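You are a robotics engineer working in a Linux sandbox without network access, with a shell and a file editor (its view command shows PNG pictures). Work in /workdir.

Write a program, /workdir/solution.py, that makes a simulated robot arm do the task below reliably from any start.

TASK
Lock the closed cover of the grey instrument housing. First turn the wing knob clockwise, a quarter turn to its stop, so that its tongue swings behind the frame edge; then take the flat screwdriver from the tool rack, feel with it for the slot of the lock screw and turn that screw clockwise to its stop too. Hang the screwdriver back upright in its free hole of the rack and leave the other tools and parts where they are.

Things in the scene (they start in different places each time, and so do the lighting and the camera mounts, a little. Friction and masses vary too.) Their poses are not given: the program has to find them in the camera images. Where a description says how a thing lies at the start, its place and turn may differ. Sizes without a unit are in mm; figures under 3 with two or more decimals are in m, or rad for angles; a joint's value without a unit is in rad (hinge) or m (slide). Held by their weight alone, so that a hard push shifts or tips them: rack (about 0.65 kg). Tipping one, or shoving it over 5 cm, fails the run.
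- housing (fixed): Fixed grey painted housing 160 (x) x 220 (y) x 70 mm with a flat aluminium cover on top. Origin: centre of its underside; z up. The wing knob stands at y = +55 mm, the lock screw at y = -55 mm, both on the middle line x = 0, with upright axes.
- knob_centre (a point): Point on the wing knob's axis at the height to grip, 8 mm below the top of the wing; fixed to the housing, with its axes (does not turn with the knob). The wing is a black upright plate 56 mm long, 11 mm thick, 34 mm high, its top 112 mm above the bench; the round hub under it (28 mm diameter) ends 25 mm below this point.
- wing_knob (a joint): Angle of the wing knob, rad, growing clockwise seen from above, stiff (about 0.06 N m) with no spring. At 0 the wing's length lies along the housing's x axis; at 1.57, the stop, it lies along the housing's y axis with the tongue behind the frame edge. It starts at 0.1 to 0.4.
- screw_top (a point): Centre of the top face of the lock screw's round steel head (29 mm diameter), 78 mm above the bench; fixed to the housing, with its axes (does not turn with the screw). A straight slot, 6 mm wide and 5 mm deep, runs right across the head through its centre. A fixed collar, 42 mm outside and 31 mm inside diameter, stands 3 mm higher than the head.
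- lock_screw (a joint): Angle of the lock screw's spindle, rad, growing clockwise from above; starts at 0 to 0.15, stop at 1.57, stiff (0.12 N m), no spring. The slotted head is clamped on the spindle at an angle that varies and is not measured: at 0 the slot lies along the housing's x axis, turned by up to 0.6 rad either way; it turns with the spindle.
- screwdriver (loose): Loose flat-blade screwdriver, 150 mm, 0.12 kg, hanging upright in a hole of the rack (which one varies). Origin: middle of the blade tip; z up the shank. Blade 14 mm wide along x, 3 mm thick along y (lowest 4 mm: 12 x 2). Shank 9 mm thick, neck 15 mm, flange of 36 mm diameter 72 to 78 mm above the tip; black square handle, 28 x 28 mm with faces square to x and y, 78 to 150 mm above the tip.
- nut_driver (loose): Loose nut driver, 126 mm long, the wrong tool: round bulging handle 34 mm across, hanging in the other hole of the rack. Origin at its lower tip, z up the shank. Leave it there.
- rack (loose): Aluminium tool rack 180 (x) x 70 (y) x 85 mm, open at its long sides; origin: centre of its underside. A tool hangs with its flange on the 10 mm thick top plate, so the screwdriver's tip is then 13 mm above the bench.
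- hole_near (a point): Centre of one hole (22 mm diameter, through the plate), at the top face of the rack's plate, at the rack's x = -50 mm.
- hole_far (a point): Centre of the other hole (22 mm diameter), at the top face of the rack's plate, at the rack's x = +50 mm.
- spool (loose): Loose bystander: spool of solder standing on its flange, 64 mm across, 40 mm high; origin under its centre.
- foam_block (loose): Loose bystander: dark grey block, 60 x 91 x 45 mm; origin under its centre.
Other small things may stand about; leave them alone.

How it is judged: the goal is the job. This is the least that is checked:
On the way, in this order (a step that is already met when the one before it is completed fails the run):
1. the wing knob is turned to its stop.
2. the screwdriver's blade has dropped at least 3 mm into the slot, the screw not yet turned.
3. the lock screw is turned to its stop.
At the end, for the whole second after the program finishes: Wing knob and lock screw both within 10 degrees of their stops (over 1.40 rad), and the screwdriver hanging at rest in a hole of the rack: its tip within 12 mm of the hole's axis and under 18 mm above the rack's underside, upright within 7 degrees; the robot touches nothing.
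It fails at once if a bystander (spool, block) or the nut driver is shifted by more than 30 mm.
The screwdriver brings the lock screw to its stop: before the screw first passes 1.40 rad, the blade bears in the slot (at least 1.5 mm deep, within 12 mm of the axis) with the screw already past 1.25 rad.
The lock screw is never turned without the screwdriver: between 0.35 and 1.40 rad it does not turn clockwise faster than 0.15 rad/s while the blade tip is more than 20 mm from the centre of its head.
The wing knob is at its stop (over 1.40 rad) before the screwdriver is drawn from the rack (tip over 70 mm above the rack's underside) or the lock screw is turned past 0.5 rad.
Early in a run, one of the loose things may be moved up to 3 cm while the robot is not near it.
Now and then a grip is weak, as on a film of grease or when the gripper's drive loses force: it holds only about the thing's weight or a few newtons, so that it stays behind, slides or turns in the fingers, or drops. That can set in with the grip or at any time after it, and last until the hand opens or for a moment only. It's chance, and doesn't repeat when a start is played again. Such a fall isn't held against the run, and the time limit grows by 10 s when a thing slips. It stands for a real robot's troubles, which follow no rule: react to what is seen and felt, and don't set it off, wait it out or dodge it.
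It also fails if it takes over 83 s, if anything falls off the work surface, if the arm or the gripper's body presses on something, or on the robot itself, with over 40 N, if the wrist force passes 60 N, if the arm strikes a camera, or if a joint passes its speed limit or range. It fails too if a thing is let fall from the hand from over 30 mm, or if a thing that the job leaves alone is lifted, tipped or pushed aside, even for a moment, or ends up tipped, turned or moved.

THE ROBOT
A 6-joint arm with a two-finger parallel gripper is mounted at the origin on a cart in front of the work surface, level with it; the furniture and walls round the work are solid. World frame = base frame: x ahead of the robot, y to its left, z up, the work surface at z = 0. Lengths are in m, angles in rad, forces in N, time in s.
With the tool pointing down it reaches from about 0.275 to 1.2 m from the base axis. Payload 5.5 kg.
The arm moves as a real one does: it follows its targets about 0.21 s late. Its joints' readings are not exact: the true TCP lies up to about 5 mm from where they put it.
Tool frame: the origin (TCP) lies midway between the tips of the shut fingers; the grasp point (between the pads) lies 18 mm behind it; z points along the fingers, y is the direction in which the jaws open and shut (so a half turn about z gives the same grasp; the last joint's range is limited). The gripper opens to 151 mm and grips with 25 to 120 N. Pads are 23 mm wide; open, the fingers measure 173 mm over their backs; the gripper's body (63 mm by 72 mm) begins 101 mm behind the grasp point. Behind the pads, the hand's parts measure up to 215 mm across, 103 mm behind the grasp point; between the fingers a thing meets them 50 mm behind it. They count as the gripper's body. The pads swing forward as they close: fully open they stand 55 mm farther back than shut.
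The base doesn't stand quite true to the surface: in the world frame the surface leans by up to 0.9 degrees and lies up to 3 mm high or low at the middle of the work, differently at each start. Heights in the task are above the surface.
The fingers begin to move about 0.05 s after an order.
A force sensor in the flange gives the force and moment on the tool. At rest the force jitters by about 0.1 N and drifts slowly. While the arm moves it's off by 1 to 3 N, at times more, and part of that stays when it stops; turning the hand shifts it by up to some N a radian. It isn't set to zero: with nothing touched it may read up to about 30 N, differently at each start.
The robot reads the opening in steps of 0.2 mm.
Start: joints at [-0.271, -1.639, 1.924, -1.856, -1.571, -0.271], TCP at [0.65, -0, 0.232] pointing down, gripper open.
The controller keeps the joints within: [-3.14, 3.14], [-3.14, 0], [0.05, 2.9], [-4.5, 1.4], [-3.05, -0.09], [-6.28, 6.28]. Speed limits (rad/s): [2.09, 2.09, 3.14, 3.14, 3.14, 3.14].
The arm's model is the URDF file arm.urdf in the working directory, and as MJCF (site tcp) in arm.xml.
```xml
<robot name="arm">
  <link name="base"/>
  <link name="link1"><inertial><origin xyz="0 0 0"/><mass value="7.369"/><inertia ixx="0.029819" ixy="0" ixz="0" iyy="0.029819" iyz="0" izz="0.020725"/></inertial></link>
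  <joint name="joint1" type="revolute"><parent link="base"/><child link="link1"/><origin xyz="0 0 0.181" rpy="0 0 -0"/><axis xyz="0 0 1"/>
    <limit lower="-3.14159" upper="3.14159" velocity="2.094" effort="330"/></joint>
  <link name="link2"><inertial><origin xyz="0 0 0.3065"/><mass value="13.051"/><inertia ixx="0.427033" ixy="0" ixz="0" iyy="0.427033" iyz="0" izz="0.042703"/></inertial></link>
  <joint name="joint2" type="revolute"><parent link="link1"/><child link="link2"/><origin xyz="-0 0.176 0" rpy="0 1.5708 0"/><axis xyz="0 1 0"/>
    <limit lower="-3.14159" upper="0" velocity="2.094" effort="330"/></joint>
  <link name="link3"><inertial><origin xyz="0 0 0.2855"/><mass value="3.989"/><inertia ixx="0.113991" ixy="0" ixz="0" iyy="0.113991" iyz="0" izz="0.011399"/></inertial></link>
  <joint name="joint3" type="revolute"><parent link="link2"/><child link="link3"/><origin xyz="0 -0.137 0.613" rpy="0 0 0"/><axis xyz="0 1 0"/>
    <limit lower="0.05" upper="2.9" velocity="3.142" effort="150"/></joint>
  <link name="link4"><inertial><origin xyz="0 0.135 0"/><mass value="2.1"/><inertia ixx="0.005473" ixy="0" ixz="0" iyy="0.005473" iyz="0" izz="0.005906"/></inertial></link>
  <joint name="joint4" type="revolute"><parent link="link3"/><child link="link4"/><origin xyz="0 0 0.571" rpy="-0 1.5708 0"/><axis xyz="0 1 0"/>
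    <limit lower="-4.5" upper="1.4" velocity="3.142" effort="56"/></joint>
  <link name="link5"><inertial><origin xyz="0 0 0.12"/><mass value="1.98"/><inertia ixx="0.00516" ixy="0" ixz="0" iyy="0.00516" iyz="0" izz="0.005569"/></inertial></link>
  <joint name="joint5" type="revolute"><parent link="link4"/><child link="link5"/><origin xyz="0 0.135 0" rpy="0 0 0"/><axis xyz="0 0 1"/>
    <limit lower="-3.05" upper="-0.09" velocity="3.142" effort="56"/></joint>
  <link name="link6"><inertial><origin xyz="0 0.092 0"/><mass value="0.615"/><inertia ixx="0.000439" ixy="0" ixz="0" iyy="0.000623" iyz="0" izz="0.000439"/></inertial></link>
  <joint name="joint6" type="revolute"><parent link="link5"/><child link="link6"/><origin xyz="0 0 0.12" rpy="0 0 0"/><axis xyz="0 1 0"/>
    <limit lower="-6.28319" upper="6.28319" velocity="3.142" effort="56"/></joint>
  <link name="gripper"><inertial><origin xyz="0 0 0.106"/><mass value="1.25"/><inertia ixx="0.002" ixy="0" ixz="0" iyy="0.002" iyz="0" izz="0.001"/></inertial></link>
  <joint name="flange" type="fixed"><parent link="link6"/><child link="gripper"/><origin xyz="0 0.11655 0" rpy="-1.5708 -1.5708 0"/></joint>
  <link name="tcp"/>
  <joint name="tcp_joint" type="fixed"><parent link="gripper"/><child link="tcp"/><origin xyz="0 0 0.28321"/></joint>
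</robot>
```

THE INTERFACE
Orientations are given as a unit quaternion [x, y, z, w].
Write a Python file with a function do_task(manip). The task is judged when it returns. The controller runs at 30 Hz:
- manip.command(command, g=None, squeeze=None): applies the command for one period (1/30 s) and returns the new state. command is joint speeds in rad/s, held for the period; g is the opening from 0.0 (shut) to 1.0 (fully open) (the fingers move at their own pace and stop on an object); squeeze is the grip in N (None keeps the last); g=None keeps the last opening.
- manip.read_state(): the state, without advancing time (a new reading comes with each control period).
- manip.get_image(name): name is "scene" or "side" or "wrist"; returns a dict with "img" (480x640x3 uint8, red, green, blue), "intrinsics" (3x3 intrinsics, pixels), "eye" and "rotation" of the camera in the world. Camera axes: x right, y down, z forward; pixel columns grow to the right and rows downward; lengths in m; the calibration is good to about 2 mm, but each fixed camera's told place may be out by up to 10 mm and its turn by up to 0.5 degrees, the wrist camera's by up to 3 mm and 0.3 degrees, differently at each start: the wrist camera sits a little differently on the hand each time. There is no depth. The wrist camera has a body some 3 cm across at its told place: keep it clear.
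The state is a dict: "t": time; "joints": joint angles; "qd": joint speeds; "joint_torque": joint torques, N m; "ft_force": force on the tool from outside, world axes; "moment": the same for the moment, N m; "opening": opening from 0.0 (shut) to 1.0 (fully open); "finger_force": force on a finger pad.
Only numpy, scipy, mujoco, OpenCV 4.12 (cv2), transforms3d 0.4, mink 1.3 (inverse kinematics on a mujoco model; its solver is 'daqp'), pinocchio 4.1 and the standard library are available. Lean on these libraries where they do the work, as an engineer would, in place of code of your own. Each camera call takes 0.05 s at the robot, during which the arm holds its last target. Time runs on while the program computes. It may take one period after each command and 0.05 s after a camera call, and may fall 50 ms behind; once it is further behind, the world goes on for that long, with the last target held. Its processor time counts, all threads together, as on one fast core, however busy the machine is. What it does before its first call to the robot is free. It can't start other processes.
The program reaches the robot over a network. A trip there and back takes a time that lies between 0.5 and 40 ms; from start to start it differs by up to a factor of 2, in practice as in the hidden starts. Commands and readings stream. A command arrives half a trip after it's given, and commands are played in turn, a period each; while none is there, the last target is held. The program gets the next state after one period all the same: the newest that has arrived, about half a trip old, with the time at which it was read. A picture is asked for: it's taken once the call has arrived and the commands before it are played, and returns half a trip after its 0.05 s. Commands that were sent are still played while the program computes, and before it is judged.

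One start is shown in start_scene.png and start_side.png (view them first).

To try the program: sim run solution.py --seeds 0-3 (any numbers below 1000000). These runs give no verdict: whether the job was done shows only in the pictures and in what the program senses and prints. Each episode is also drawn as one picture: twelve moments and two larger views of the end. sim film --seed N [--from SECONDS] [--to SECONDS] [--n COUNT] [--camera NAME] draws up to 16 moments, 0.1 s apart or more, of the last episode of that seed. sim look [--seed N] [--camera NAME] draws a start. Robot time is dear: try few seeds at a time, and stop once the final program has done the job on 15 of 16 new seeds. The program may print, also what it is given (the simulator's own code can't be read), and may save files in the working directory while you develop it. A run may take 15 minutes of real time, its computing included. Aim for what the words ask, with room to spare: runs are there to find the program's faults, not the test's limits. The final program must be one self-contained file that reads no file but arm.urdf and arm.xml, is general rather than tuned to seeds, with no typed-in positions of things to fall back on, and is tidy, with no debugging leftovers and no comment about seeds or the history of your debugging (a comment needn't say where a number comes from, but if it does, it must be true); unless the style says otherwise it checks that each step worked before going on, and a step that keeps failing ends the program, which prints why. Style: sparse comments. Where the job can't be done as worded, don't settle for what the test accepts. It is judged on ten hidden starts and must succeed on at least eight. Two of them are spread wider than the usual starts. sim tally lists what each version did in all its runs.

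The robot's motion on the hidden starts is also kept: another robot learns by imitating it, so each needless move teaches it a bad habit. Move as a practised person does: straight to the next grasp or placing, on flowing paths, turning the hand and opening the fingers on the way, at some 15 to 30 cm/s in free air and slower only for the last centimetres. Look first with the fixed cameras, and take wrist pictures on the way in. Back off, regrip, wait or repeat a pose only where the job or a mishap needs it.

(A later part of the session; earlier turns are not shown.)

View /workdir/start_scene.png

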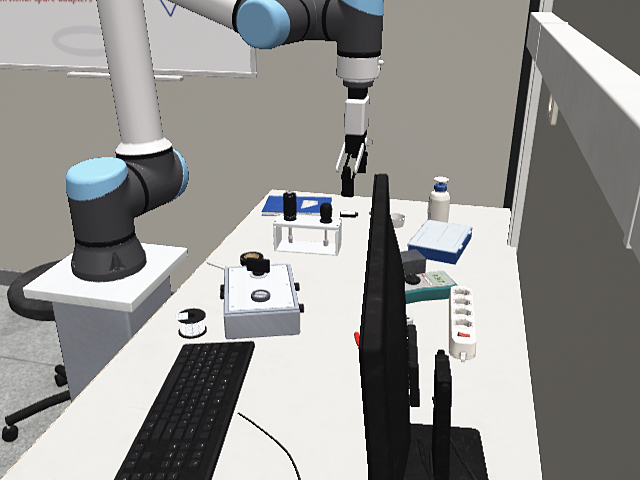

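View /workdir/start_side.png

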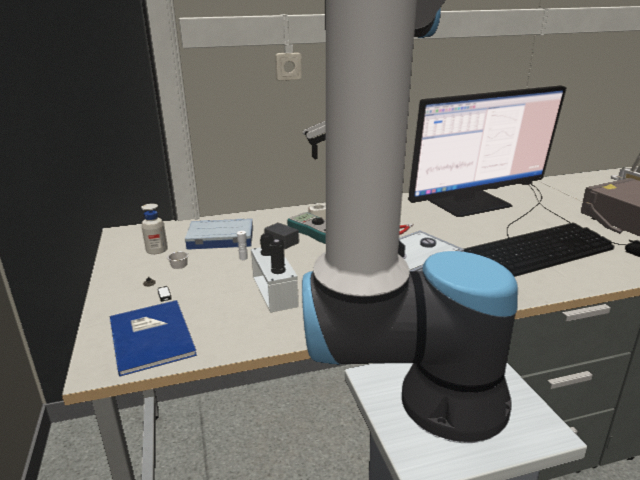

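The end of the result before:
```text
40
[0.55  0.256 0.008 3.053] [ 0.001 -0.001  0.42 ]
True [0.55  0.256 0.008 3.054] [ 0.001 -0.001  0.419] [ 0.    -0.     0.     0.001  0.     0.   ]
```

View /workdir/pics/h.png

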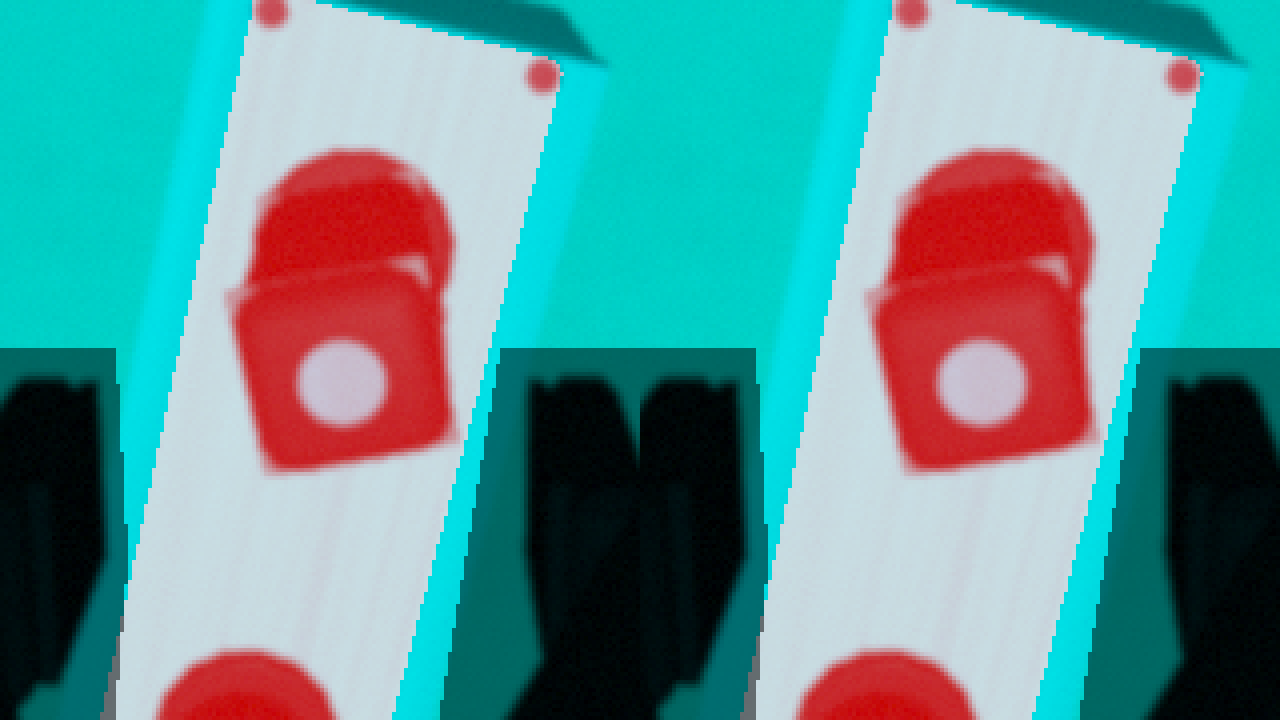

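```bash
cd /workdir; PYTHONPATH=dev python - <<'E'
from ed import Ed
e=Ed()
e.rep("_, uv = trial.pixels(view, lambda s: hanging_parts(s, SILHOUETTE), trial.x)","parts, uv = trial.pixels(view, lambda s: hanging_parts(s, SILHOUETTE), trial.x)")
e.rep("np.split(uv, [len(FLANGE)])","np.split(uv, np.cumsum([len(points) for _, _, points in parts[:-1]]))")
e.between("RACK_FROM_SIDE = [","RACK_FROM_ABOVE",'''RACK_FROM_SIDE = [
    (BLACK, lattice([0], [0], [0.088, 0.103, 0.118, 0.133, 0.146])),
    (BRIGHT, ring(0, 0, PLATE_TOP, 0.028, 12)),
    (BLACK, np.r_[ring(0, 0, 0.090, 0.012, 6), ring(0, 0, 0.146, 0.009, 6)]),
    (BLACK, np.r_[ring(0.1, 0, 0.090, 0.012, 6), ring(0.1, 0, 0.12, 0.010, 6)]),
    (BRIGHT, ring(0.1, 0, PLATE_TOP, 0.028, 12)),
    (NOT_BLACK, np.r_[ring(0, 0, 0.12, 0.027, 8), ring(0.1, 0, 0.155, 0.008, 6)]),
    (BRIGHT, lattice([0.035, 0.05, 0.065], [-0.022, 0, 0.022], [PLATE_TOP])),
    (NOT_BLACK, lattice(np.linspace(-0.03, 0.13, 7), [-0.03, 0.03], [0.05])),
]
''')
e.rep("(0.35, 9), (0.1, 0.65), (0.75, 9)","(0.3, 9), (0.1, 0.65), (0.72, 9)")
e.between("    def search(self","    def best_turn",'''    def candidates(self, pattern, centre, reach, step, pause=lambda: None):
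        """Yields places (x, y, yaw) of a pattern with their scores. Its first two groups do not depend on the yaw."""
        def ranked(poses, groups):
            scores = []
            for chunk in np.array_split(poses, 1 + len(poses) * sum(len(p) for _, p in groups) // 100000):
                scores.append(self.likeness(chunk, groups))
                pause()
            return poses[np.argsort(-np.concatenate(scores))]

        span = np.arange(-reach, reach, step)
        spots = lattice(centre[0] + span, centre[1] + span, [0])
        spots = ranked(ranked(spots, pattern[:1])[:len(spots) // 4], pattern[:2])[:30 + len(spots) // 300]
        left = ranked((spots[:, None] + lattice([0], [0], np.arange(-np.pi, np.pi, 0.1))).reshape(-1, 3), pattern)
        while len(left):
            near = np.linalg.norm((left - left[0])[:, :2], axis=1) < 0.06
            poses, left = left[near], left[~near]
            for size, count in ((0.003, 4), (0.0015, 2), (0.0007, 1)):
                d = np.arange(-2, 3) * size
                poses = ranked((poses[:count, None] + lattice(d, d, 12 * d)).reshape(-1, 3), pattern)
            scores = self.likeness(poses, pattern)
            yield poses[scores >= scores[0] - 0.005].mean(0), scores[0]

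    def search(self, *args):
        return next(self.candidates(*args))

''')
e.save()
E
cat > dev/t7.py <<'E'
from replay import *
import itertools,time
L=[]
for i in range(40):
    j=job_of(pickle.load(open(f'data/s{i}.pkl','rb')));mid=j.arm.pose[:2]
    hs=list(itertools.islice(j.scene.candidates(HOUSING_FROM_SIDE,mid,.4,.007),2));ha=list(itertools.islice(j.overview.candidates(HOUSING_FROM_ABOVE,mid,.3,.006),2))
    out=[];t=time.process_time()
    d=np.arange(-.05,.051,.005)
    for a,b in((j.scene,j.side),(j.side,j.scene)):
      for p,s in itertools.islice(a.candidates(RACK_FROM_SIDE,hs[0][0],.55,.007),4):
        P=p+lattice(d,d,[-.15,0,.15]);q=b.likeness(P,RACK_FROM_SIDE);k=q.argmax()
        out.append((s+q[k],s,q[k],p,P[k],a is j.scene))
    out.sort(key=lambda o:-o[0]);o=out[0]
    f=[x for x in out if np.linalg.norm((x[3]-o[3])[:2])>.15][0]
    print(i,'H %.2f %.2f A %.2f %.2f d %.3f'%(hs[0][1],hs[-1][1],ha[0][1],ha[-1][1],np.linalg.norm((hs[0][0]-ha[0][0])[:2])),hs[0][0],'| R %.2f %.2f %.2f'%o[:3],o[3],o[4],o[5],'| false %.2f %.2f %.2f'%f[:3],'%.2f'%(time.process_time()-t))
    uv=j.scene.project(np.r_[o[3][:2],.12]).astype(int);im=j.scene.rgb.copy();cv2.circle(im,tuple(uv),3,(255,0,0),-1);L.append(im[160:340,190:430])
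cv2.imwrite('pics/h.png',np.vstack([np.hstack(L[i:i+8]) for i in range(0,40,8)])[...,::-1])
E
OMP_NUM_THREADS=1 python dev/t7.py
```

View /workdir/pics/h.png

```text
0 H 0.97 0.79 A 0.81 0.76 d 0.031 [ 0.596 -0.049 -0.424] | R 1.65 0.93 0.72 [ 0.522  0.409 -3.102] [ 0.507  0.359 -2.952] True | false 1.52 0.89 0.63 0.29
1 H 0.93 0.80 A 0.98 0.75 d 0.006 [ 0.586 -0.01   0.341] | R 1.76 0.93 0.83 [0.447 0.214 0.012] [ 0.432  0.204 -0.138] True | false 1.48 0.82 0.66 0.26
2 H 0.96 0.77 A 0.82 0.75 d 0.014 [ 0.523  0.071 -0.354] | R 1.72 0.93 0.78 [0.54  0.353 2.82 ] [0.57  0.338 2.97 ] True | false 1.60 0.89 0.72 0.31
3 H 0.96 0.78 A 0.78 0.73 d 0.021 [ 0.556 -0.106  0.054] | R 1.71 0.93 0.78 [0.573 0.297 2.84 ] [0.578 0.337 2.99 ] True | false 1.59 0.88 0.71 0.34
4 H 0.97 0.82 A 0.92 0.73 d 0.016 [ 0.558  0.112 -0.342] | R 1.78 0.91 0.87 [ 0.44   0.356 -0.315] [ 0.445  0.336 -0.165] True | false 1.48 0.82 0.66 0.44
5 H 0.96 0.79 A 0.80 0.74 d 0.017 [ 0.509  0.073 -0.178] | R 1.74 0.93 0.81 [0.448 0.265 2.855] [0.463 0.275 2.855] True | false 1.62 0.88 0.74 0.41
6 H 0.95 0.81 A 0.79 0.75 d 0.018 [ 0.528 -0.003 -0.075] | R 1.71 0.93 0.78 [0.536 0.284 3.166] [0.561 0.254 3.016] True | false 1.60 0.88 0.72 0.45
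7 H 0.96 0.81 A 0.84 0.71 d 0.006 [ 0.59  -0.059 -0.209] | R 1.75 0.82 0.93 [0.4   0.207 0.145] [0.4   0.212 0.145] False | false 1.59 0.89 0.70 0.30
8 H 0.94 0.79 A 0.74 0.74 d 0.264 [0.53  0.09  0.247] | R 1.72 0.93 0.79 [0.577 0.3   2.962] [0.552 0.33  3.112] True | false 1.56 0.82 0.73 0.31
9 H 0.95 0.87 A 0.81 0.74 d 0.026 [0.474 0.048 0.253] | R 1.75 0.94 0.81 [ 0.481  0.334 -2.954] [ 0.471  0.329 -2.804] True | false 1.61 0.88 0.74 0.26
10 H 0.97 0.81 A 0.88 0.71 d 0.016 [ 0.595 -0.006 -0.326] | R 1.72 0.91 0.81 [0.482 0.391 0.176] [0.482 0.356 0.176] True | false 1.51 0.83 0.67 0.28
11 H 0.97 0.78 A 0.81 0.74 d 0.016 [ 0.571 -0.06  -0.383] | R 1.79 0.87 0.92 [ 0.472  0.266 -0.163] [ 0.452  0.246 -0.163] False | false 1.58 0.89 0.69 0.31
12 H 0.94 0.78 A 0.90 0.73 d 0.024 [ 0.551  0.042 -0.239] | R 1.78 0.91 0.87 [ 0.47   0.251 -0.34 ] [ 0.46   0.276 -0.19 ] True | false 1.59 0.88 0.71 0.34
13 H 0.97 0.78 A 0.91 0.74 d 0.003 [ 0.549  0.091 -0.202] | R 1.71 0.94 0.77 [ 0.377  0.36  -0.414] [ 0.372  0.345 -0.264] True | false 1.60 0.87 0.73 0.34
14 H 0.94 0.82 A 0.80 0.76 d 0.021 [0.501 0.019 0.291] | R 1.73 0.93 0.79 [0.407 0.251 0.145] [0.402 0.241 0.145] True | false 1.51 0.83 0.67 0.28
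15 H 0.96 0.82 A 0.83 0.71 d 0.018 [ 0.55   0.007 -0.378] | R 1.72 0.94 0.78 [0.399 0.185 0.103] [ 0.374  0.205 -0.047] True | false 1.63 0.89 0.74 0.28
16 H 0.97 0.79 A 0.94 0.73 d 0.017 [ 0.577  0.061 -0.224] | R 1.73 0.94 0.79 [0.484 0.237 0.144] [0.499 0.222 0.144] True | false 1.56 0.82 0.73 0.28
17 H 0.96 0.78 A 0.86 0.73 d 0.005 [ 0.597 -0.047 -0.156] | R 1.73 0.94 0.79 [ 0.571  0.35  -3.097] [ 0.581  0.34  -3.097] True | false 1.54 0.88 0.66 0.28
18 H 0.96 0.80 A 0.82 0.77 d 0.006 [ 0.594 -0.078 -0.312] | R 1.69 0.88 0.82 [0.538 0.317 0.152] [0.523 0.322 0.002] True | false 1.61 0.88 0.73 0.35
19 H 0.97 0.84 A 0.73 0.71 d 0.137 [ 0.545  0.051 -0.356] | R 1.74 0.85 0.89 [ 0.417  0.231 -0.226] [ 0.402  0.221 -0.076] False | false 1.63 0.88 0.76 0.46
20 H 0.91 0.81 A 0.95 0.74 d 0.006 [0.557 0.034 0.047] | R 1.76 0.86 0.90 [ 0.612  0.205 -2.898] [ 0.607  0.19  -2.898] False | false 1.61 0.85 0.76 0.43
21 H 0.96 0.85 A 0.93 0.73 d 0.026 [ 0.555  0.104 -0.33 ] | R 1.73 0.93 0.80 [0.47  0.268 2.843] [0.46  0.243 2.993] True | false 1.56 0.83 0.73 0.47
22 H 0.94 0.82 A 0.93 0.71 d 0.019 [0.57  0.003 0.143] | R 1.74 0.93 0.81 [0.342 0.244 0.12 ] [0.342 0.239 0.27 ] True | false 1.60 0.88 0.73 0.45
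23 H 0.96 0.78 A 0.70 0.73 d 0.263 [ 0.547 -0.071 -0.309] | R 1.78 0.86 0.92 [ 0.385  0.251 -0.133] [ 0.395  0.261 -0.133] False | false 1.55 0.77 0.78 0.47
24 H 0.93 0.82 A 0.73 0.73 d 0.069 [ 0.487 -0.071  0.016] | R 1.76 0.94 0.82 [0.474 0.196 2.881] [0.479 0.211 2.881] True | false 1.59 0.88 0.71 0.47
25 H 0.96 0.79 A 0.85 0.75 d 0.020 [ 0.592 -0.061 -0.107] | R 1.74 0.94 0.80 [ 0.462  0.271 -3.005] [ 0.457  0.291 -3.005] True | false 1.53 0.88 0.66 0.44
26 H 0.95 0.80 A 0.95 0.74 d 0.005 [0.551 0.061 0.107] | R 1.78 0.86 0.92 [ 0.401  0.334 -0.097] [ 0.386  0.319 -0.097] False | false 1.60 0.87 0.73 0.39
27 H 0.96 0.76 A 0.85 0.73 d 0.004 [ 0.555  0.001 -0.152] | R 1.78 0.85 0.93 [ 0.366  0.311 -0.131] [ 0.381  0.321 -0.281] False | false 1.60 0.88 0.72 0.37
28 H 0.96 0.80 A 0.70 0.70 d 0.290 [ 0.508 -0.046  0.022] | R 1.78 0.94 0.84 [0.468 0.23  0.322] [0.468 0.215 0.322] True | false 1.59 0.84 0.75 0.29
29 H 0.96 0.86 A 0.76 0.69 d 0.297 [ 0.514 -0.079 -0.183] | R 1.73 0.84 0.89 [0.376 0.163 0.504] [0.411 0.138 0.354] False | false 1.54 0.82 0.72 0.27
30 H 0.93 0.83 A 0.94 0.74 d 0.009 [0.56  0.024 0.09 ] | R 1.75 0.93 0.81 [0.484 0.211 2.891] [0.469 0.231 2.891] True | false 1.60 0.88 0.72 0.28
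31 H 0.95 0.78 A 0.90 0.70 d 0.016 [ 0.575  0.02  -0.044] | R 1.75 0.93 0.82 [ 0.487  0.396 -0.031] [ 0.487  0.381 -0.031] True | false 1.61 0.89 0.72 0.27
32 H 0.94 0.80 A 0.80 0.75 d 0.012 [ 0.552 -0.064 -0.111] | R 1.78 0.84 0.94 [ 0.488  0.387 -3.068] [ 0.488  0.367 -3.068] False | false 1.53 0.83 0.70 0.28
33 H 0.96 0.82 A 0.88 0.68 d 0.007 [ 0.565  0.033 -0.181] | R 1.77 0.93 0.84 [0.516 0.324 0.099] [ 0.486  0.334 -0.051] True | false 1.61 0.88 0.73 0.28
34 H 0.96 0.79 A 0.74 0.70 d 0.286 [ 0.508 -0.046  0.086] | R 1.77 0.83 0.94 [ 0.552  0.247 -2.906] [ 0.547  0.237 -3.056] False | false 1.49 0.82 0.66 0.33
35 H 0.94 0.80 A 0.93 0.75 d 0.020 [0.537 0.006 0.346] | R 1.73 0.93 0.80 [ 0.551  0.271 -3.087] [ 0.531  0.306 -2.937] True | false 1.60 0.88 0.72 0.27
36 H 0.96 0.80 A 0.85 0.73 d 0.018 [ 0.574 -0.053 -0.083] | R 1.75 0.94 0.81 [0.514 0.327 0.262] [0.519 0.302 0.262] True | false 1.55 0.87 0.68 0.30
37 H 0.93 0.80 A 0.90 0.75 d 0.024 [0.537 0.067 0.178] | R 1.70 0.93 0.77 [0.573 0.301 2.92 ] [0.553 0.351 2.92 ] True | false 1.52 0.83 0.68 0.27
38 H 0.94 0.79 A 0.86 0.75 d 0.021 [0.519 0.053 0.203] | R 1.75 0.90 0.85 [0.479 0.329 0.076] [ 0.489  0.359 -0.074] True | false 1.63 0.89 0.75 0.27
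39 H 0.96 0.81 A 0.96 0.76 d 0.016 [ 0.577  0.069 -0.205] | R 1.70 0.91 0.79 [0.574 0.197 2.887] [0.569 0.207 3.037] True | false 1.59 0.88 0.71 0.27
```

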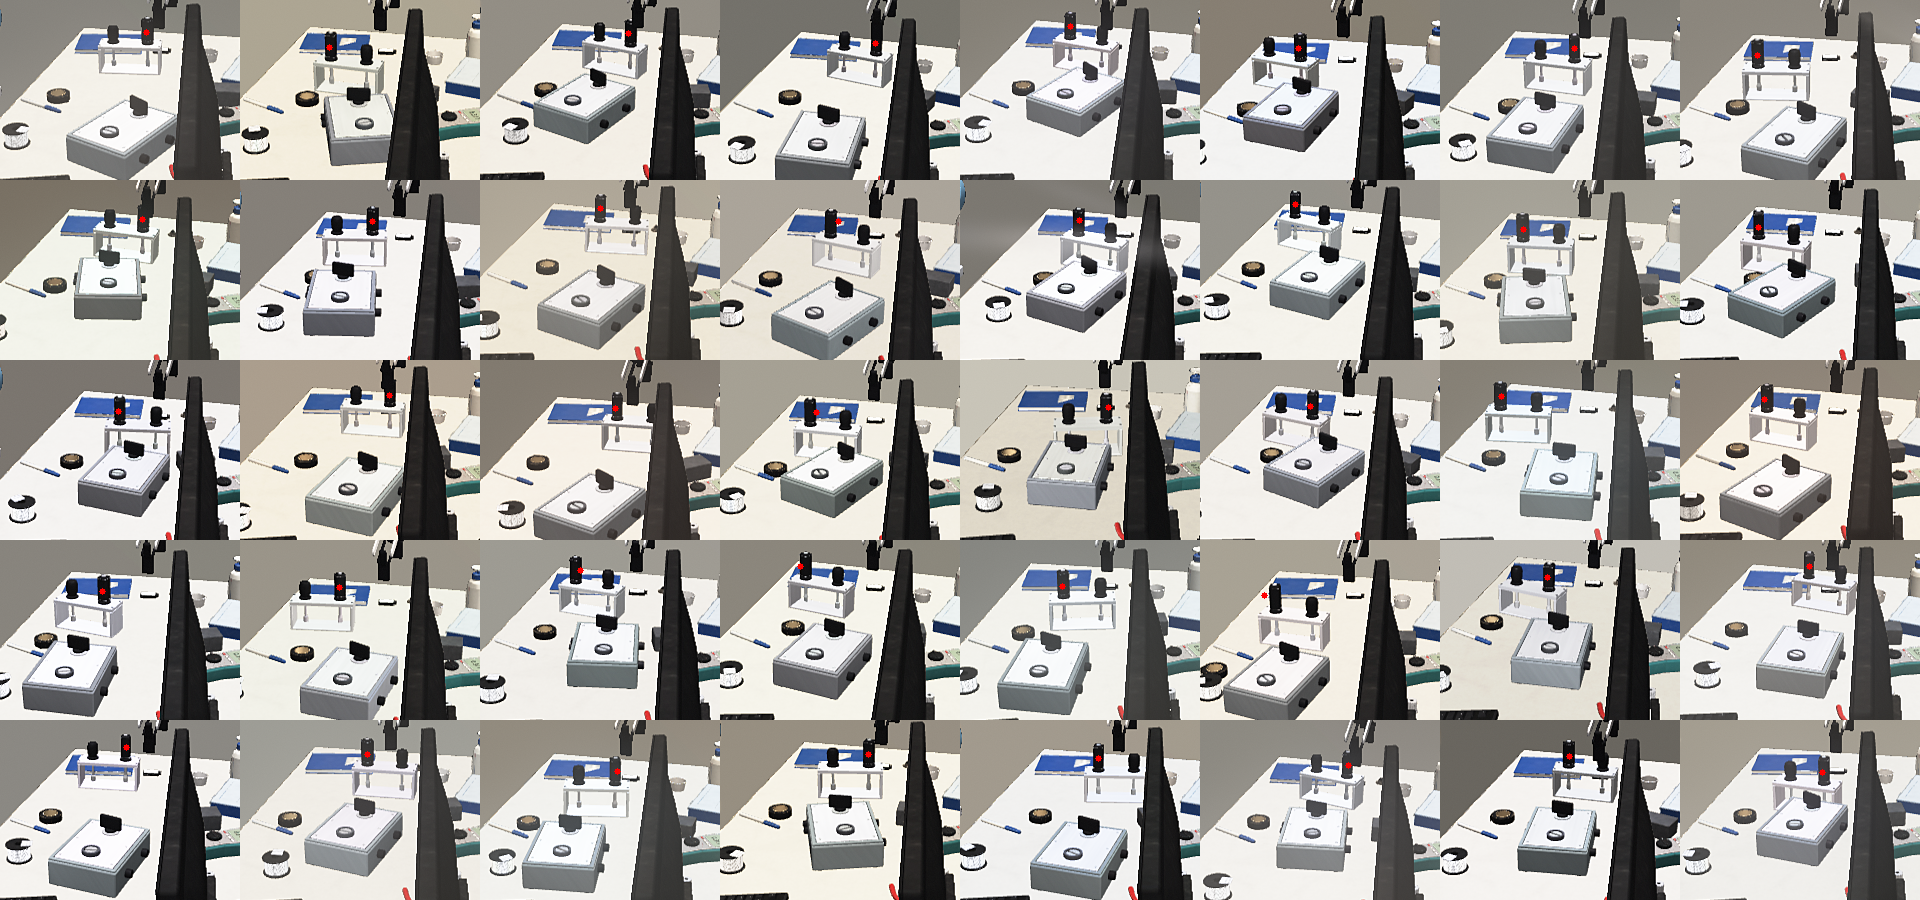

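```bash
cd /workdir; PYTHONPATH=dev python - <<'E'
from ed import Ed
e=Ed()
e.rep('''    (NOT_BLACK, np.r_[ring(0, 0, 0.12, 0.027, 8), ring(0.1, 0, 0.155, 0.008, 6)]),
''','''    (NOT_BLACK, ring(0.1, 0, 0.155, 0.008, 6)),
''')
e.save()
e=Ed('/workdir/dev/t7.py')
e.rep("        P=p+","        if min(np.linalg.norm(place(p[None],np.array([[0,0,0],[.1,0,0]]))[0]-place(hs[0][0][None],SCREW[None]/2)[0],axis=1))<.13: continue\n        P=p+")
e.rep("'H %.2f %.2f A %.2f %.2f d %.3f'%(hs[0][1],hs[-1][1],ha[0][1],ha[-1][1],np.linalg.norm((hs[0][0]-ha[0][0])[:2])),hs[0][0],","")
e.rep("%f[:3],","%f[:3],f[3],f[5],")
e.save()
E
OMP_NUM_THREADS=1 python dev/t7.py
```

```text
0 | R 1.71 0.96 0.75 [ 0.522  0.409 -3.1  ] [ 0.507  0.359 -2.95 ] True | false 1.58 0.86 0.72 [ 0.53  0.22 -2.13] False 0.41
1 | R 1.81 0.96 0.85 [0.453 0.208 0.003] [ 0.433  0.208 -0.147] True | false 1.59 0.89 0.70 [ 0.249 -0.27   0.881] False 0.44
2 | R 1.78 0.96 0.83 [0.542 0.354 2.921] [0.572 0.339 2.921] True | false 1.68 0.90 0.78 [ 0.747 -0.245 -2.759] False 0.45
3 | R 1.76 0.92 0.84 [ 0.554  0.387 -2.36 ] [ 0.519  0.342 -2.21 ] True | false 1.66 0.90 0.76 [ 0.766 -0.273 -2.877] False 0.43
4 | R 1.79 0.92 0.88 [ 0.436  0.345 -0.188] [ 0.436  0.34  -0.188] True | false 1.55 0.89 0.66 [ 0.249 -0.266  0.916] False 0.41
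5 | R 1.77 0.96 0.81 [0.449 0.265 2.937] [0.454 0.275 2.787] True | false 1.67 0.89 0.78 [ 0.731 -0.249 -2.788] False 0.46
6 | R 1.75 0.96 0.79 [0.534 0.281 3.077] [0.569 0.251 3.077] True | false 1.66 0.90 0.76 [ 0.773 -0.273 -2.876] False 0.39
7 | R 1.81 0.86 0.96 [0.412 0.197 0.273] [0.397 0.217 0.123] False | false 1.65 0.90 0.75 [ 0.744 -0.252 -2.975] False 0.43
8 | R 1.77 0.97 0.80 [0.576 0.298 2.933] [0.551 0.323 3.083] True | false 1.62 0.90 0.73 [ 0.614 -0.347  0.856] False 0.27
9 | R 1.80 0.96 0.84 [ 0.484  0.328 -2.864] [ 0.469  0.328 -2.864] True | false 1.66 0.89 0.78 [ 0.717 -0.231 -2.894] False 0.27
10 | R 1.73 0.91 0.83 [0.489 0.388 0.18 ] [0.474 0.353 0.03 ] True | false 1.60 0.91 0.70 [ 0.248 -0.267  0.932] False 0.28
11 | R 1.84 0.88 0.96 [ 0.472  0.266 -0.161] [ 0.452  0.246 -0.161] False | false 1.64 0.90 0.75 [ 0.785 -0.265 -2.983] False 0.27
12 | R 1.82 0.93 0.89 [ 0.47   0.251 -0.34 ] [ 0.46   0.276 -0.19 ] True | false 1.65 0.90 0.76 [ 0.773 -0.261 -2.891] False 0.27
13 | R 1.74 0.96 0.78 [ 0.374  0.347 -0.241] [ 0.379  0.342 -0.391] True | false 1.65 0.89 0.76 [ 0.728 -0.252 -2.81 ] False 0.26
14 | R 1.79 0.96 0.83 [0.406 0.253 0.141] [0.406 0.243 0.141] True | false 1.61 0.91 0.71 [ 0.26  -0.291  0.886] False 0.26
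15 | R 1.80 0.96 0.84 [0.394 0.195 0.007] [ 0.369  0.21  -0.143] True | false 1.71 0.90 0.80 [ 0.716 -0.244 -2.877] False 0.35
16 | R 1.79 0.96 0.83 [0.483 0.233 0.216] [0.508 0.218 0.216] True | false 1.65 0.90 0.75 [ 0.276 -0.289  0.998] False 0.29
17 | R 1.75 0.96 0.79 [ 0.568  0.366 -3.106] [ 0.568  0.336 -3.106] True | false 1.62 0.90 0.72 [ 0.76  -0.271 -2.837] False 0.27
18 | R 1.73 0.90 0.83 [0.538 0.317 0.152] [0.523 0.322 0.002] True | false 1.65 0.91 0.75 [ 0.754 -0.255 -2.937] False 0.27
19 | R 1.80 0.85 0.95 [ 0.416  0.225 -0.165] [ 0.396  0.225 -0.015] False | false 1.68 0.89 0.79 [ 0.754 -0.257 -2.948] False 0.27
20 | R 1.83 0.94 0.89 [ 0.609  0.197 -2.949] [ 0.609  0.202 -2.949] True | false 1.65 0.89 0.77 [ 0.79  -0.271 -2.802] False 0.27
21 | R 1.75 0.96 0.79 [0.477 0.268 2.91 ] [0.457 0.243 2.91 ] True | false 1.63 0.90 0.72 [ 0.244 -0.28   0.906] False 0.29
22 | R 1.79 0.96 0.83 [0.339 0.242 0.157] [0.334 0.247 0.157] True | false 1.65 0.89 0.76 [ 0.745 -0.265 -2.943] False 0.34
23 | R 1.81 0.96 0.85 [ 0.388  0.253 -0.096] [ 0.383  0.253 -0.246] True | false 1.62 0.90 0.73 [ 0.596 -0.327  0.868] False 0.26
24 | R 1.75 0.96 0.79 [0.474 0.199 2.898] [0.484 0.214 2.898] True | false 1.65 0.90 0.76 [ 0.758 -0.273 -2.907] False 0.26
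25 | R 1.79 0.96 0.83 [ 0.46   0.267 -3.149] [ 0.46   0.292 -2.999] True | false 1.59 0.89 0.69 [ 0.756 -0.265 -2.892] False 0.26
26 | R 1.83 0.87 0.96 [ 0.403  0.34  -0.139] [ 0.383  0.33  -0.139] False | false 1.67 0.90 0.78 [ 0.758 -0.263 -2.915] False 0.26
27 | R 1.84 0.89 0.96 [ 0.372  0.308 -0.111] [ 0.377  0.308 -0.111] False | false 1.66 0.89 0.77 [ 0.729 -0.26  -2.925] False 0.27
28 | R 1.82 0.96 0.87 [0.467 0.231 0.276] [0.462 0.221 0.276] True | false 1.60 0.91 0.69 [ 0.588 -0.332 -2.091] False 0.26
29 | R 1.73 0.87 0.87 [0.386 0.164 0.748] [0.416 0.134 0.598] False | false 1.62 0.90 0.72 [ 0.241 -0.273  0.975] False 0.26
30 | R 1.74 0.96 0.78 [0.485 0.206 2.841] [0.47  0.231 2.841] True | false 1.66 0.90 0.77 [ 0.768 -0.26  -2.91 ] False 0.25
31 | R 1.81 0.96 0.85 [ 0.486  0.392 -0.101] [ 0.486  0.382 -0.101] True | false 1.67 0.90 0.78 [ 0.76  -0.267 -2.874] False 0.26
32 | R 1.81 0.97 0.84 [ 0.488  0.363 -3.244] [ 0.483  0.388 -3.094] True | false 1.61 0.91 0.70 [ 0.255 -0.273  0.847] False 0.30
33 | R 1.83 0.96 0.87 [0.514 0.325 0.021] [0.484 0.33  0.021] True | false 1.67 0.89 0.78 [ 0.728 -0.254 -2.89 ] False 0.26
34 | R 1.74 0.96 0.79 [ 0.55   0.229 -3.061] [ 0.555  0.239 -3.061] True | false 1.56 0.90 0.67 [ 0.247 -0.277  0.961] False 0.31
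35 | R 1.80 0.96 0.84 [ 0.554  0.272 -2.943] [ 0.519  0.302 -2.943] True | false 1.66 0.89 0.77 [ 0.717 -0.247 -2.844] False 0.31
36 | R 1.80 0.96 0.84 [0.514 0.328 0.268] [0.519 0.303 0.268] True | false 1.61 0.88 0.73 [ 0.754 -0.265 -2.846] False 0.41
37 | R 1.74 0.97 0.78 [0.572 0.301 2.896] [0.552 0.351 2.896] True | false 1.60 0.91 0.69 [ 0.271 -0.295  0.867] False 0.26
38 | R 1.75 0.90 0.85 [0.477 0.331 0.077] [ 0.472  0.356 -0.073] True | false 1.69 0.91 0.78 [ 0.253 -0.294  0.674] False 0.44
39 | R 1.73 0.95 0.78 [0.575 0.198 2.976] [0.56  0.208 3.126] True | false 1.65 0.89 0.76 [ 0.766 -0.269 -2.914] False 0.44
```

```bash
cd /workdir; PYTHONPATH=dev python - <<'E'
from ed import Ed
e=Ed()
e.rep("from types import","from itertools import islice\nfrom types import")
e.between("    def find_things","    def measure_housing",'''    def find_housing(self):
        middle = self.arm.pose[:2]
        self.housing_in_scene, score = self.scene.search(HOUSING_FROM_SIDE, middle, 0.4, 0.007)
        from_above, score_above = self.overview.search(HOUSING_FROM_ABOVE, middle, 0.3, 0.006)
        note('coarse', self.housing_in_scene, score, from_above, score_above)
        if max(score, score_above) < 0.8:
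            raise Failure("the housing is not to be seen")
        agree = distance(from_above, self.housing_in_scene) < 0.04
        self.housing_near = from_above if agree or score_above > min(score - 0.05, 0.85) else self.housing_in_scene

    def find_rack(self):
        arm = self.arm
        for link in arm.links():
            self.side.hide(link)
        housing = place(self.housing_near[None], SCREW[None] / 2)[0, 0]
        slack = np.arange(-0.05, 0.051, 0.005)
        found = []
        for view, other in ((self.scene, self.side), (self.side, self.scene)):
            for pose, score in islice(view.candidates(RACK_FROM_SIDE, self.housing_near, 0.6, 0.007, arm.keep_going), 4):
                if distance(pose, housing) > 0.13 and score > 0.8:
                    second = other.likeness(pose + lattice(slack, slack, [0]), RACK_FROM_SIDE).max()
                    found.append((score + max(second - 0.75, 0) / 2, view is self.scene, *pose))
            if found and max(found)[0] > 0.92:
                break
        note('rack coarse', np.array(sorted(found)[::-1][:2]).ravel())
        if not found:
            raise Failure("the rack is not to be seen")
        _, self.rack_in_scene, *self.rack_near = max(found)

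''')
e.rep("def lattice",'''def distance(a, b):
    return np.hypot(a[0] - b[0], a[1] - b[1])


def lattice''')
e.rep("    def pose_at(self",'''    def links(self):
        """Boxes round the base, the shoulder and the upper arm as they stood at the start."""
        self.fk(self.start)
        joints = self.data.xpos[:4]
        return [(np.array([a, b])[:, None] + drum(0.09, -0.08, 0.08)).reshape(-1, 3) for a, b in zip(joints, joints[1:])]

    def pose_at(self'''.replace("Boxes","Hulls"))
e.rep('self.q = np.array(self.state["joints"])','self.q = self.start = np.array(self.state["joints"])')
e.rep("self.housing_near = self.rack_near = self.slot_at_start = None","self.housing_near = self.housing_in_scene = self.rack_near = self.rack_in_scene = self.slot_at_start = None")
e.rep("self.find_things()","self.find_housing()")
e.rep('''0.75 + np.hypot(x - arm.pose[0], y - arm.pose[1]) / 0.4)
''','''0.75 + distance((x, y), arm.pose) / 0.4)
        self.find_rack()
''')
e.rep('''        x, y, yaw = self.rack_near
''','''        if self.rack_in_scene and distance(self.est.housing, self.housing_in_scene) < 0.05:
            self.rack_near[:2] = self.rack_near[:2] + self.est.housing[:2] - self.housing_in_scene[:2]
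        x, y, yaw = self.rack_near
''')
e.between("    def twist","class Job",'''    def twist(self, end, lever, press, rest):
        """Turn clockwise to the stop, expected at the yaw end. Gives False if the grip gives way or the turn jams early."""
        width, rate, yaws, torques = self.width(), 0, [], []
        while True:
            load, yaw = self.load() - rest, self.actual()[3]
            yaws.append(-yaw)
            torques.append(load[5])
            # The torque reading drifts as the hand turns, so the stop is told by a steep rise.
            rise = load[5] - np.interp(-yaw - np.linspace(0.05, 0.11, 5), np.maximum.accumulate(yaws), torques).mean()
            at_stop = yaw < end + 0.12 and (rise > 0.08 or load[2] > press + 10) or yaw < end - 0.35
            if at_stop or load[5] > 1 or self.width() > width + 0.004 or self.carrying and self.weak():
                self.pose[3] = yaw
                return at_stop
            rate = min(rate + 5 * DT, np.clip(5 * (self.pose[3] - end), 0.3, 1.4))
            self.pose[3] -= rate * DT
            self.give_way(load, lever, press)
            self.tick()


''')
e.rep("BLADE_PLAY = 0.35","BLADE_PLAY = 0.36")
e.rep("est.slot[0] > 1.3\n","est.slot[0] > 1.36\n")
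e.rep("lattice([0.0055, 0.0065], np.linspace(-0.002, 0.002, 9), [0])","lattice([0.004, 0.005], np.linspace(-0.004, 0.004, 17), [0])")
e.between("        note('blade'","    # Places",'''        tones = view.read(view.tone, uv)
        note('blade', tones.min(), np.median(tones))
        return tones.min() > max(0.6, 0.85 * np.median(tones))

''')
e.save()
E
cat > dev/t8.py <<'E'
from replay import *
import glob
S.note=lambda *a: print(*a,end=' ') if a[0] in SHOW else 0
SHOW=['rack coarse']
for i in range(40):
    j=job_of(pickle.load(open(f'data/s{i}.pkl','rb')));j.find_housing();j.find_rack();print(i)
SHOW=['handle','blade']
for f in sorted(glob.glob('data/k[12]/*.pkl')):
    j,view,r=from_run(f)
    if len(r['shots'])<10: continue
    print(f,end=' ');S.note=lambda *a: print(a[0],np.round(a[1:],2),end=' ') if a[0] in SHOW else 0
    j.find_housing();j.find_rack();j.measure_housing(view(3));j.fit(view(4),housing_parts);j.measure_wing(view(5))
    print(j.measure_hanging(view(6),.15),j.measure_handle(view(7)),end=' ')
    F=[x for x in r['fits'] if x[1]=='held_parts'][0]
    j.est.reset('held',F[4]['held']);v=view(F[0]);j.fit(v,held_parts);print(j.blade_is_crosswise(v),end=' ')
    j.rack_near=j.est.rack[[0,1,3]];print(j.measure_hanging(view(len(r['shots'])-1),.03),j.est.hanging)
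E
OMP_NUM_THREADS=1 python dev/t8.py
```

```text
rack coarse [ 0.958  1.     0.522  0.411 -3.082  0.882  1.     0.433  0.386  0.736] 0
rack coarse [ 0.994  1.     0.448  0.214 -0.041  0.847  1.     1.021  0.463 -2.122] 1
rack coarse [ 0.989  1.     0.542  0.346  2.866  0.872  1.     0.535  0.422 -2.564] 2
rack coarse [ 0.974  1.     0.574  0.314  2.987  0.939  1.     0.565  0.364 -2.575] 3
rack coarse [ 0.933  1.     0.44   0.356 -0.32   0.871  1.     0.877 -0.487  1.646] 4
rack coarse [ 0.984  1.     0.449  0.266  2.928  0.86   1.     0.882 -0.505  1.648] 5
rack coarse [0.979 1.    0.533 0.289 3.094 0.871 1.    0.437 0.279 0.429] 6
rack coarse [ 0.996  1.     0.399  0.214  0.143  0.85   1.     0.886 -0.498  1.622] 7
rack coarse [ 0.969  1.     0.576  0.298  2.943  0.858  1.     0.121 -0.242 -3.061] 8
rack coarse [ 0.98   1.     0.483  0.324 -3.034  0.851  1.     0.54   0.443 -2.254] 9
rack coarse [0.945 1.    0.49  0.382 0.154 0.877 1.    0.575 0.397 2.865] 10
rack coarse [ 1.014  1.     0.451  0.245 -0.188  0.842  1.     1.003  0.438 -2.206] 11
rack coarse [ 1.013  1.     0.462  0.249 -0.18   0.85   1.     0.129 -0.277  3.024] 12
rack coarse [ 0.974  1.     0.374  0.348 -0.191  0.85   1.     0.114 -0.262  2.968] 13
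rack coarse [ 1.     1.     0.404  0.26   0.136  0.86   1.     0.88  -0.476  1.648] 14
rack coarse [ 0.958  1.     0.393  0.198  0.027  0.85   1.     0.884 -0.508  1.617] 15
rack coarse [ 0.987  1.     0.481  0.243  0.093  0.841  1.     0.579  0.257 -3.216] 16
rack coarse [ 0.969  1.     0.568  0.371 -3.089  0.868  1.     0.883 -0.472  1.639] 17
rack coarse [0.923 0.    0.527 0.326 1.084 0.915 1.    0.537 0.319 0.151] 18
rack coarse [ 0.984  1.     0.404  0.214  0.12   0.84   1.     0.103 -0.263 -3.209] 19
rack coarse [ 1.004  1.     0.611  0.194 -2.942  0.865  1.     1.02   0.459 -2.701] 20
rack coarse [ 0.959  1.     0.468  0.277  3.009  0.852  1.     0.882 -0.464  1.626] 21
rack coarse [ 0.998  1.     0.341  0.239  0.175  0.847  1.     0.091 -0.254  2.846] 22
rack coarse [ 1.011  1.     0.394  0.266 -0.22   0.857  1.     0.882 -0.454  1.636] 23
rack coarse [ 0.984  1.     0.473  0.203  2.934  0.86   1.     0.882 -0.501  1.622] 24
rack coarse [ 0.976  1.     0.461  0.263 -3.107  0.86   1.     0.887 -0.513  1.61 ] 25
rack coarse [ 1.01   1.     0.386  0.318 -0.111  0.867  1.     0.563  0.373 -2.509] 26
rack coarse [ 1.016  1.     0.376  0.313 -0.157  0.85   1.     0.129 -0.273  2.957] 27
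rack coarse [ 1.02   1.     0.468  0.228  0.295  0.85   1.     0.094 -0.241  2.96 ] 28
rack coarse [ 0.958  1.     0.411  0.144 -0.04   0.862  1.     0.554  0.403  0.32 ] 29
rack coarse [0.977 1.    0.485 0.21  2.853 0.872 1.    0.578 0.419 0.74 ] 30
rack coarse [ 1.005  1.     0.483  0.402 -0.034  0.866  1.     0.573  0.393  2.709] 31
rack coarse [ 1.     1.     0.486  0.37  -3.078  0.863  1.     0.388  0.364  0.471] 32
rack coarse [ 1.015  1.     0.511  0.332 -0.074  0.85   1.     0.605  0.333  2.778] 33
rack coarse [ 0.958  1.     0.548  0.228 -3.148  0.86   1.     0.883 -0.5    1.644] 34
rack coarse [ 0.998  1.     0.546  0.273 -2.979  0.85   1.     0.886 -0.506  1.629] 35
rack coarse [1.004 1.    0.513 0.33  0.246 0.908 1.    0.532 0.277 0.673] 36
rack coarse [ 1.004  1.     0.571  0.305  2.898  0.85   1.     0.894 -0.489  1.619] 37
rack coarse [0.945 1.    0.475 0.34  0.084 0.914 1.    0.569 0.343 2.903] 38
rack coarse [0.955 1.    0.577 0.195 3.006 0.899 1.    0.485 0.185 0.575] 39
data/k1/r_87303.pkl handle [-0.55  0.  ] handle [-0.45 -0.44] True True blade [0.96 1.01] True handle [-0.25  0.  ] True [-0.001  0.    -0.263]
data/k1/r_87502.pkl handle [0.23 0.  ] handle [0.07 0.02] True True blade [0.33 0.92] False handle [0.17 0.  ] True [-0.     0.001  0.214]
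data/k1/r_88104.pkl handle [-0.55  0.  ] handle [-0.6 -0.6] True True blade [0.41 1.05] False handle [-0.67  0.  ] True [-0.     0.001 -0.666]
data/k1/r_90760.pkl handle [-0.07  0.  ] handle [0.03 0.04] True True blade [0.47 0.9 ] False handle [0.41 0.  ] True [ 0.001 -0.001  0.399]
data/k2/r_86164.pkl handle [-0.31  0.  ] handle [-0.28 -0.27] True True blade [0.34 0.84] False handle [0.29 0.  ] True [-0.001 -0.     0.349]
data/k2/r_87303.pkl handle [-0.49  0.  ] handle [-0.43 -0.42] True True blade [0.34 0.82] False handle [-0.07  0.  ] True [-0.     0.    -0.008]
data/k2/r_87502.pkl handle [0.11 0.  ] handle [-0.04  0.03] True True blade [0.37 0.88] False handle [0.23 0.  ] True [0.    0.    0.198]
data/k2/r_88104.pkl handle [-0.55  0.  ] handle [-0.6 -0.6] True True blade [0.41 1.05] False handle [-0.67  0.  ] True [-0.     0.001 -0.666]
data/k2/r_88277.pkl handle [-0.61  0.  ] handle [-0.53 -0.53] True True blade [0.51 0.92] False handle [-0.55  0.  ] True [-0.001  0.    -0.514]
data/k2/r_88797.pkl handle [-0.43  0.  ] handle [-0.27 -0.33] True True blade [0.31 0.97] False handle [0.17 0.  ] True [0.    0.    0.221]
data/k2/r_89784.pkl handle [-0.13  0.  ] handle [-0.04 -0.03] True True blade [0.36 0.93] False handle [-0.67  0.  ] True [ 0.     0.    -0.584]
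data/k2/r_90729.pkl handle [0.47 0.  ] handle [0.42 0.42] True True blade [0.45 0.95] False handle [-0.19  0.  ] True [-0.   -0.   -0.16]
data/k2/r_90760.pkl handle [-0.07  0.  ] handle [0.03 0.04] True True blade [0.47 0.9 ] False handle [0.41 0.  ] True [ 0.001 -0.001  0.399]
```

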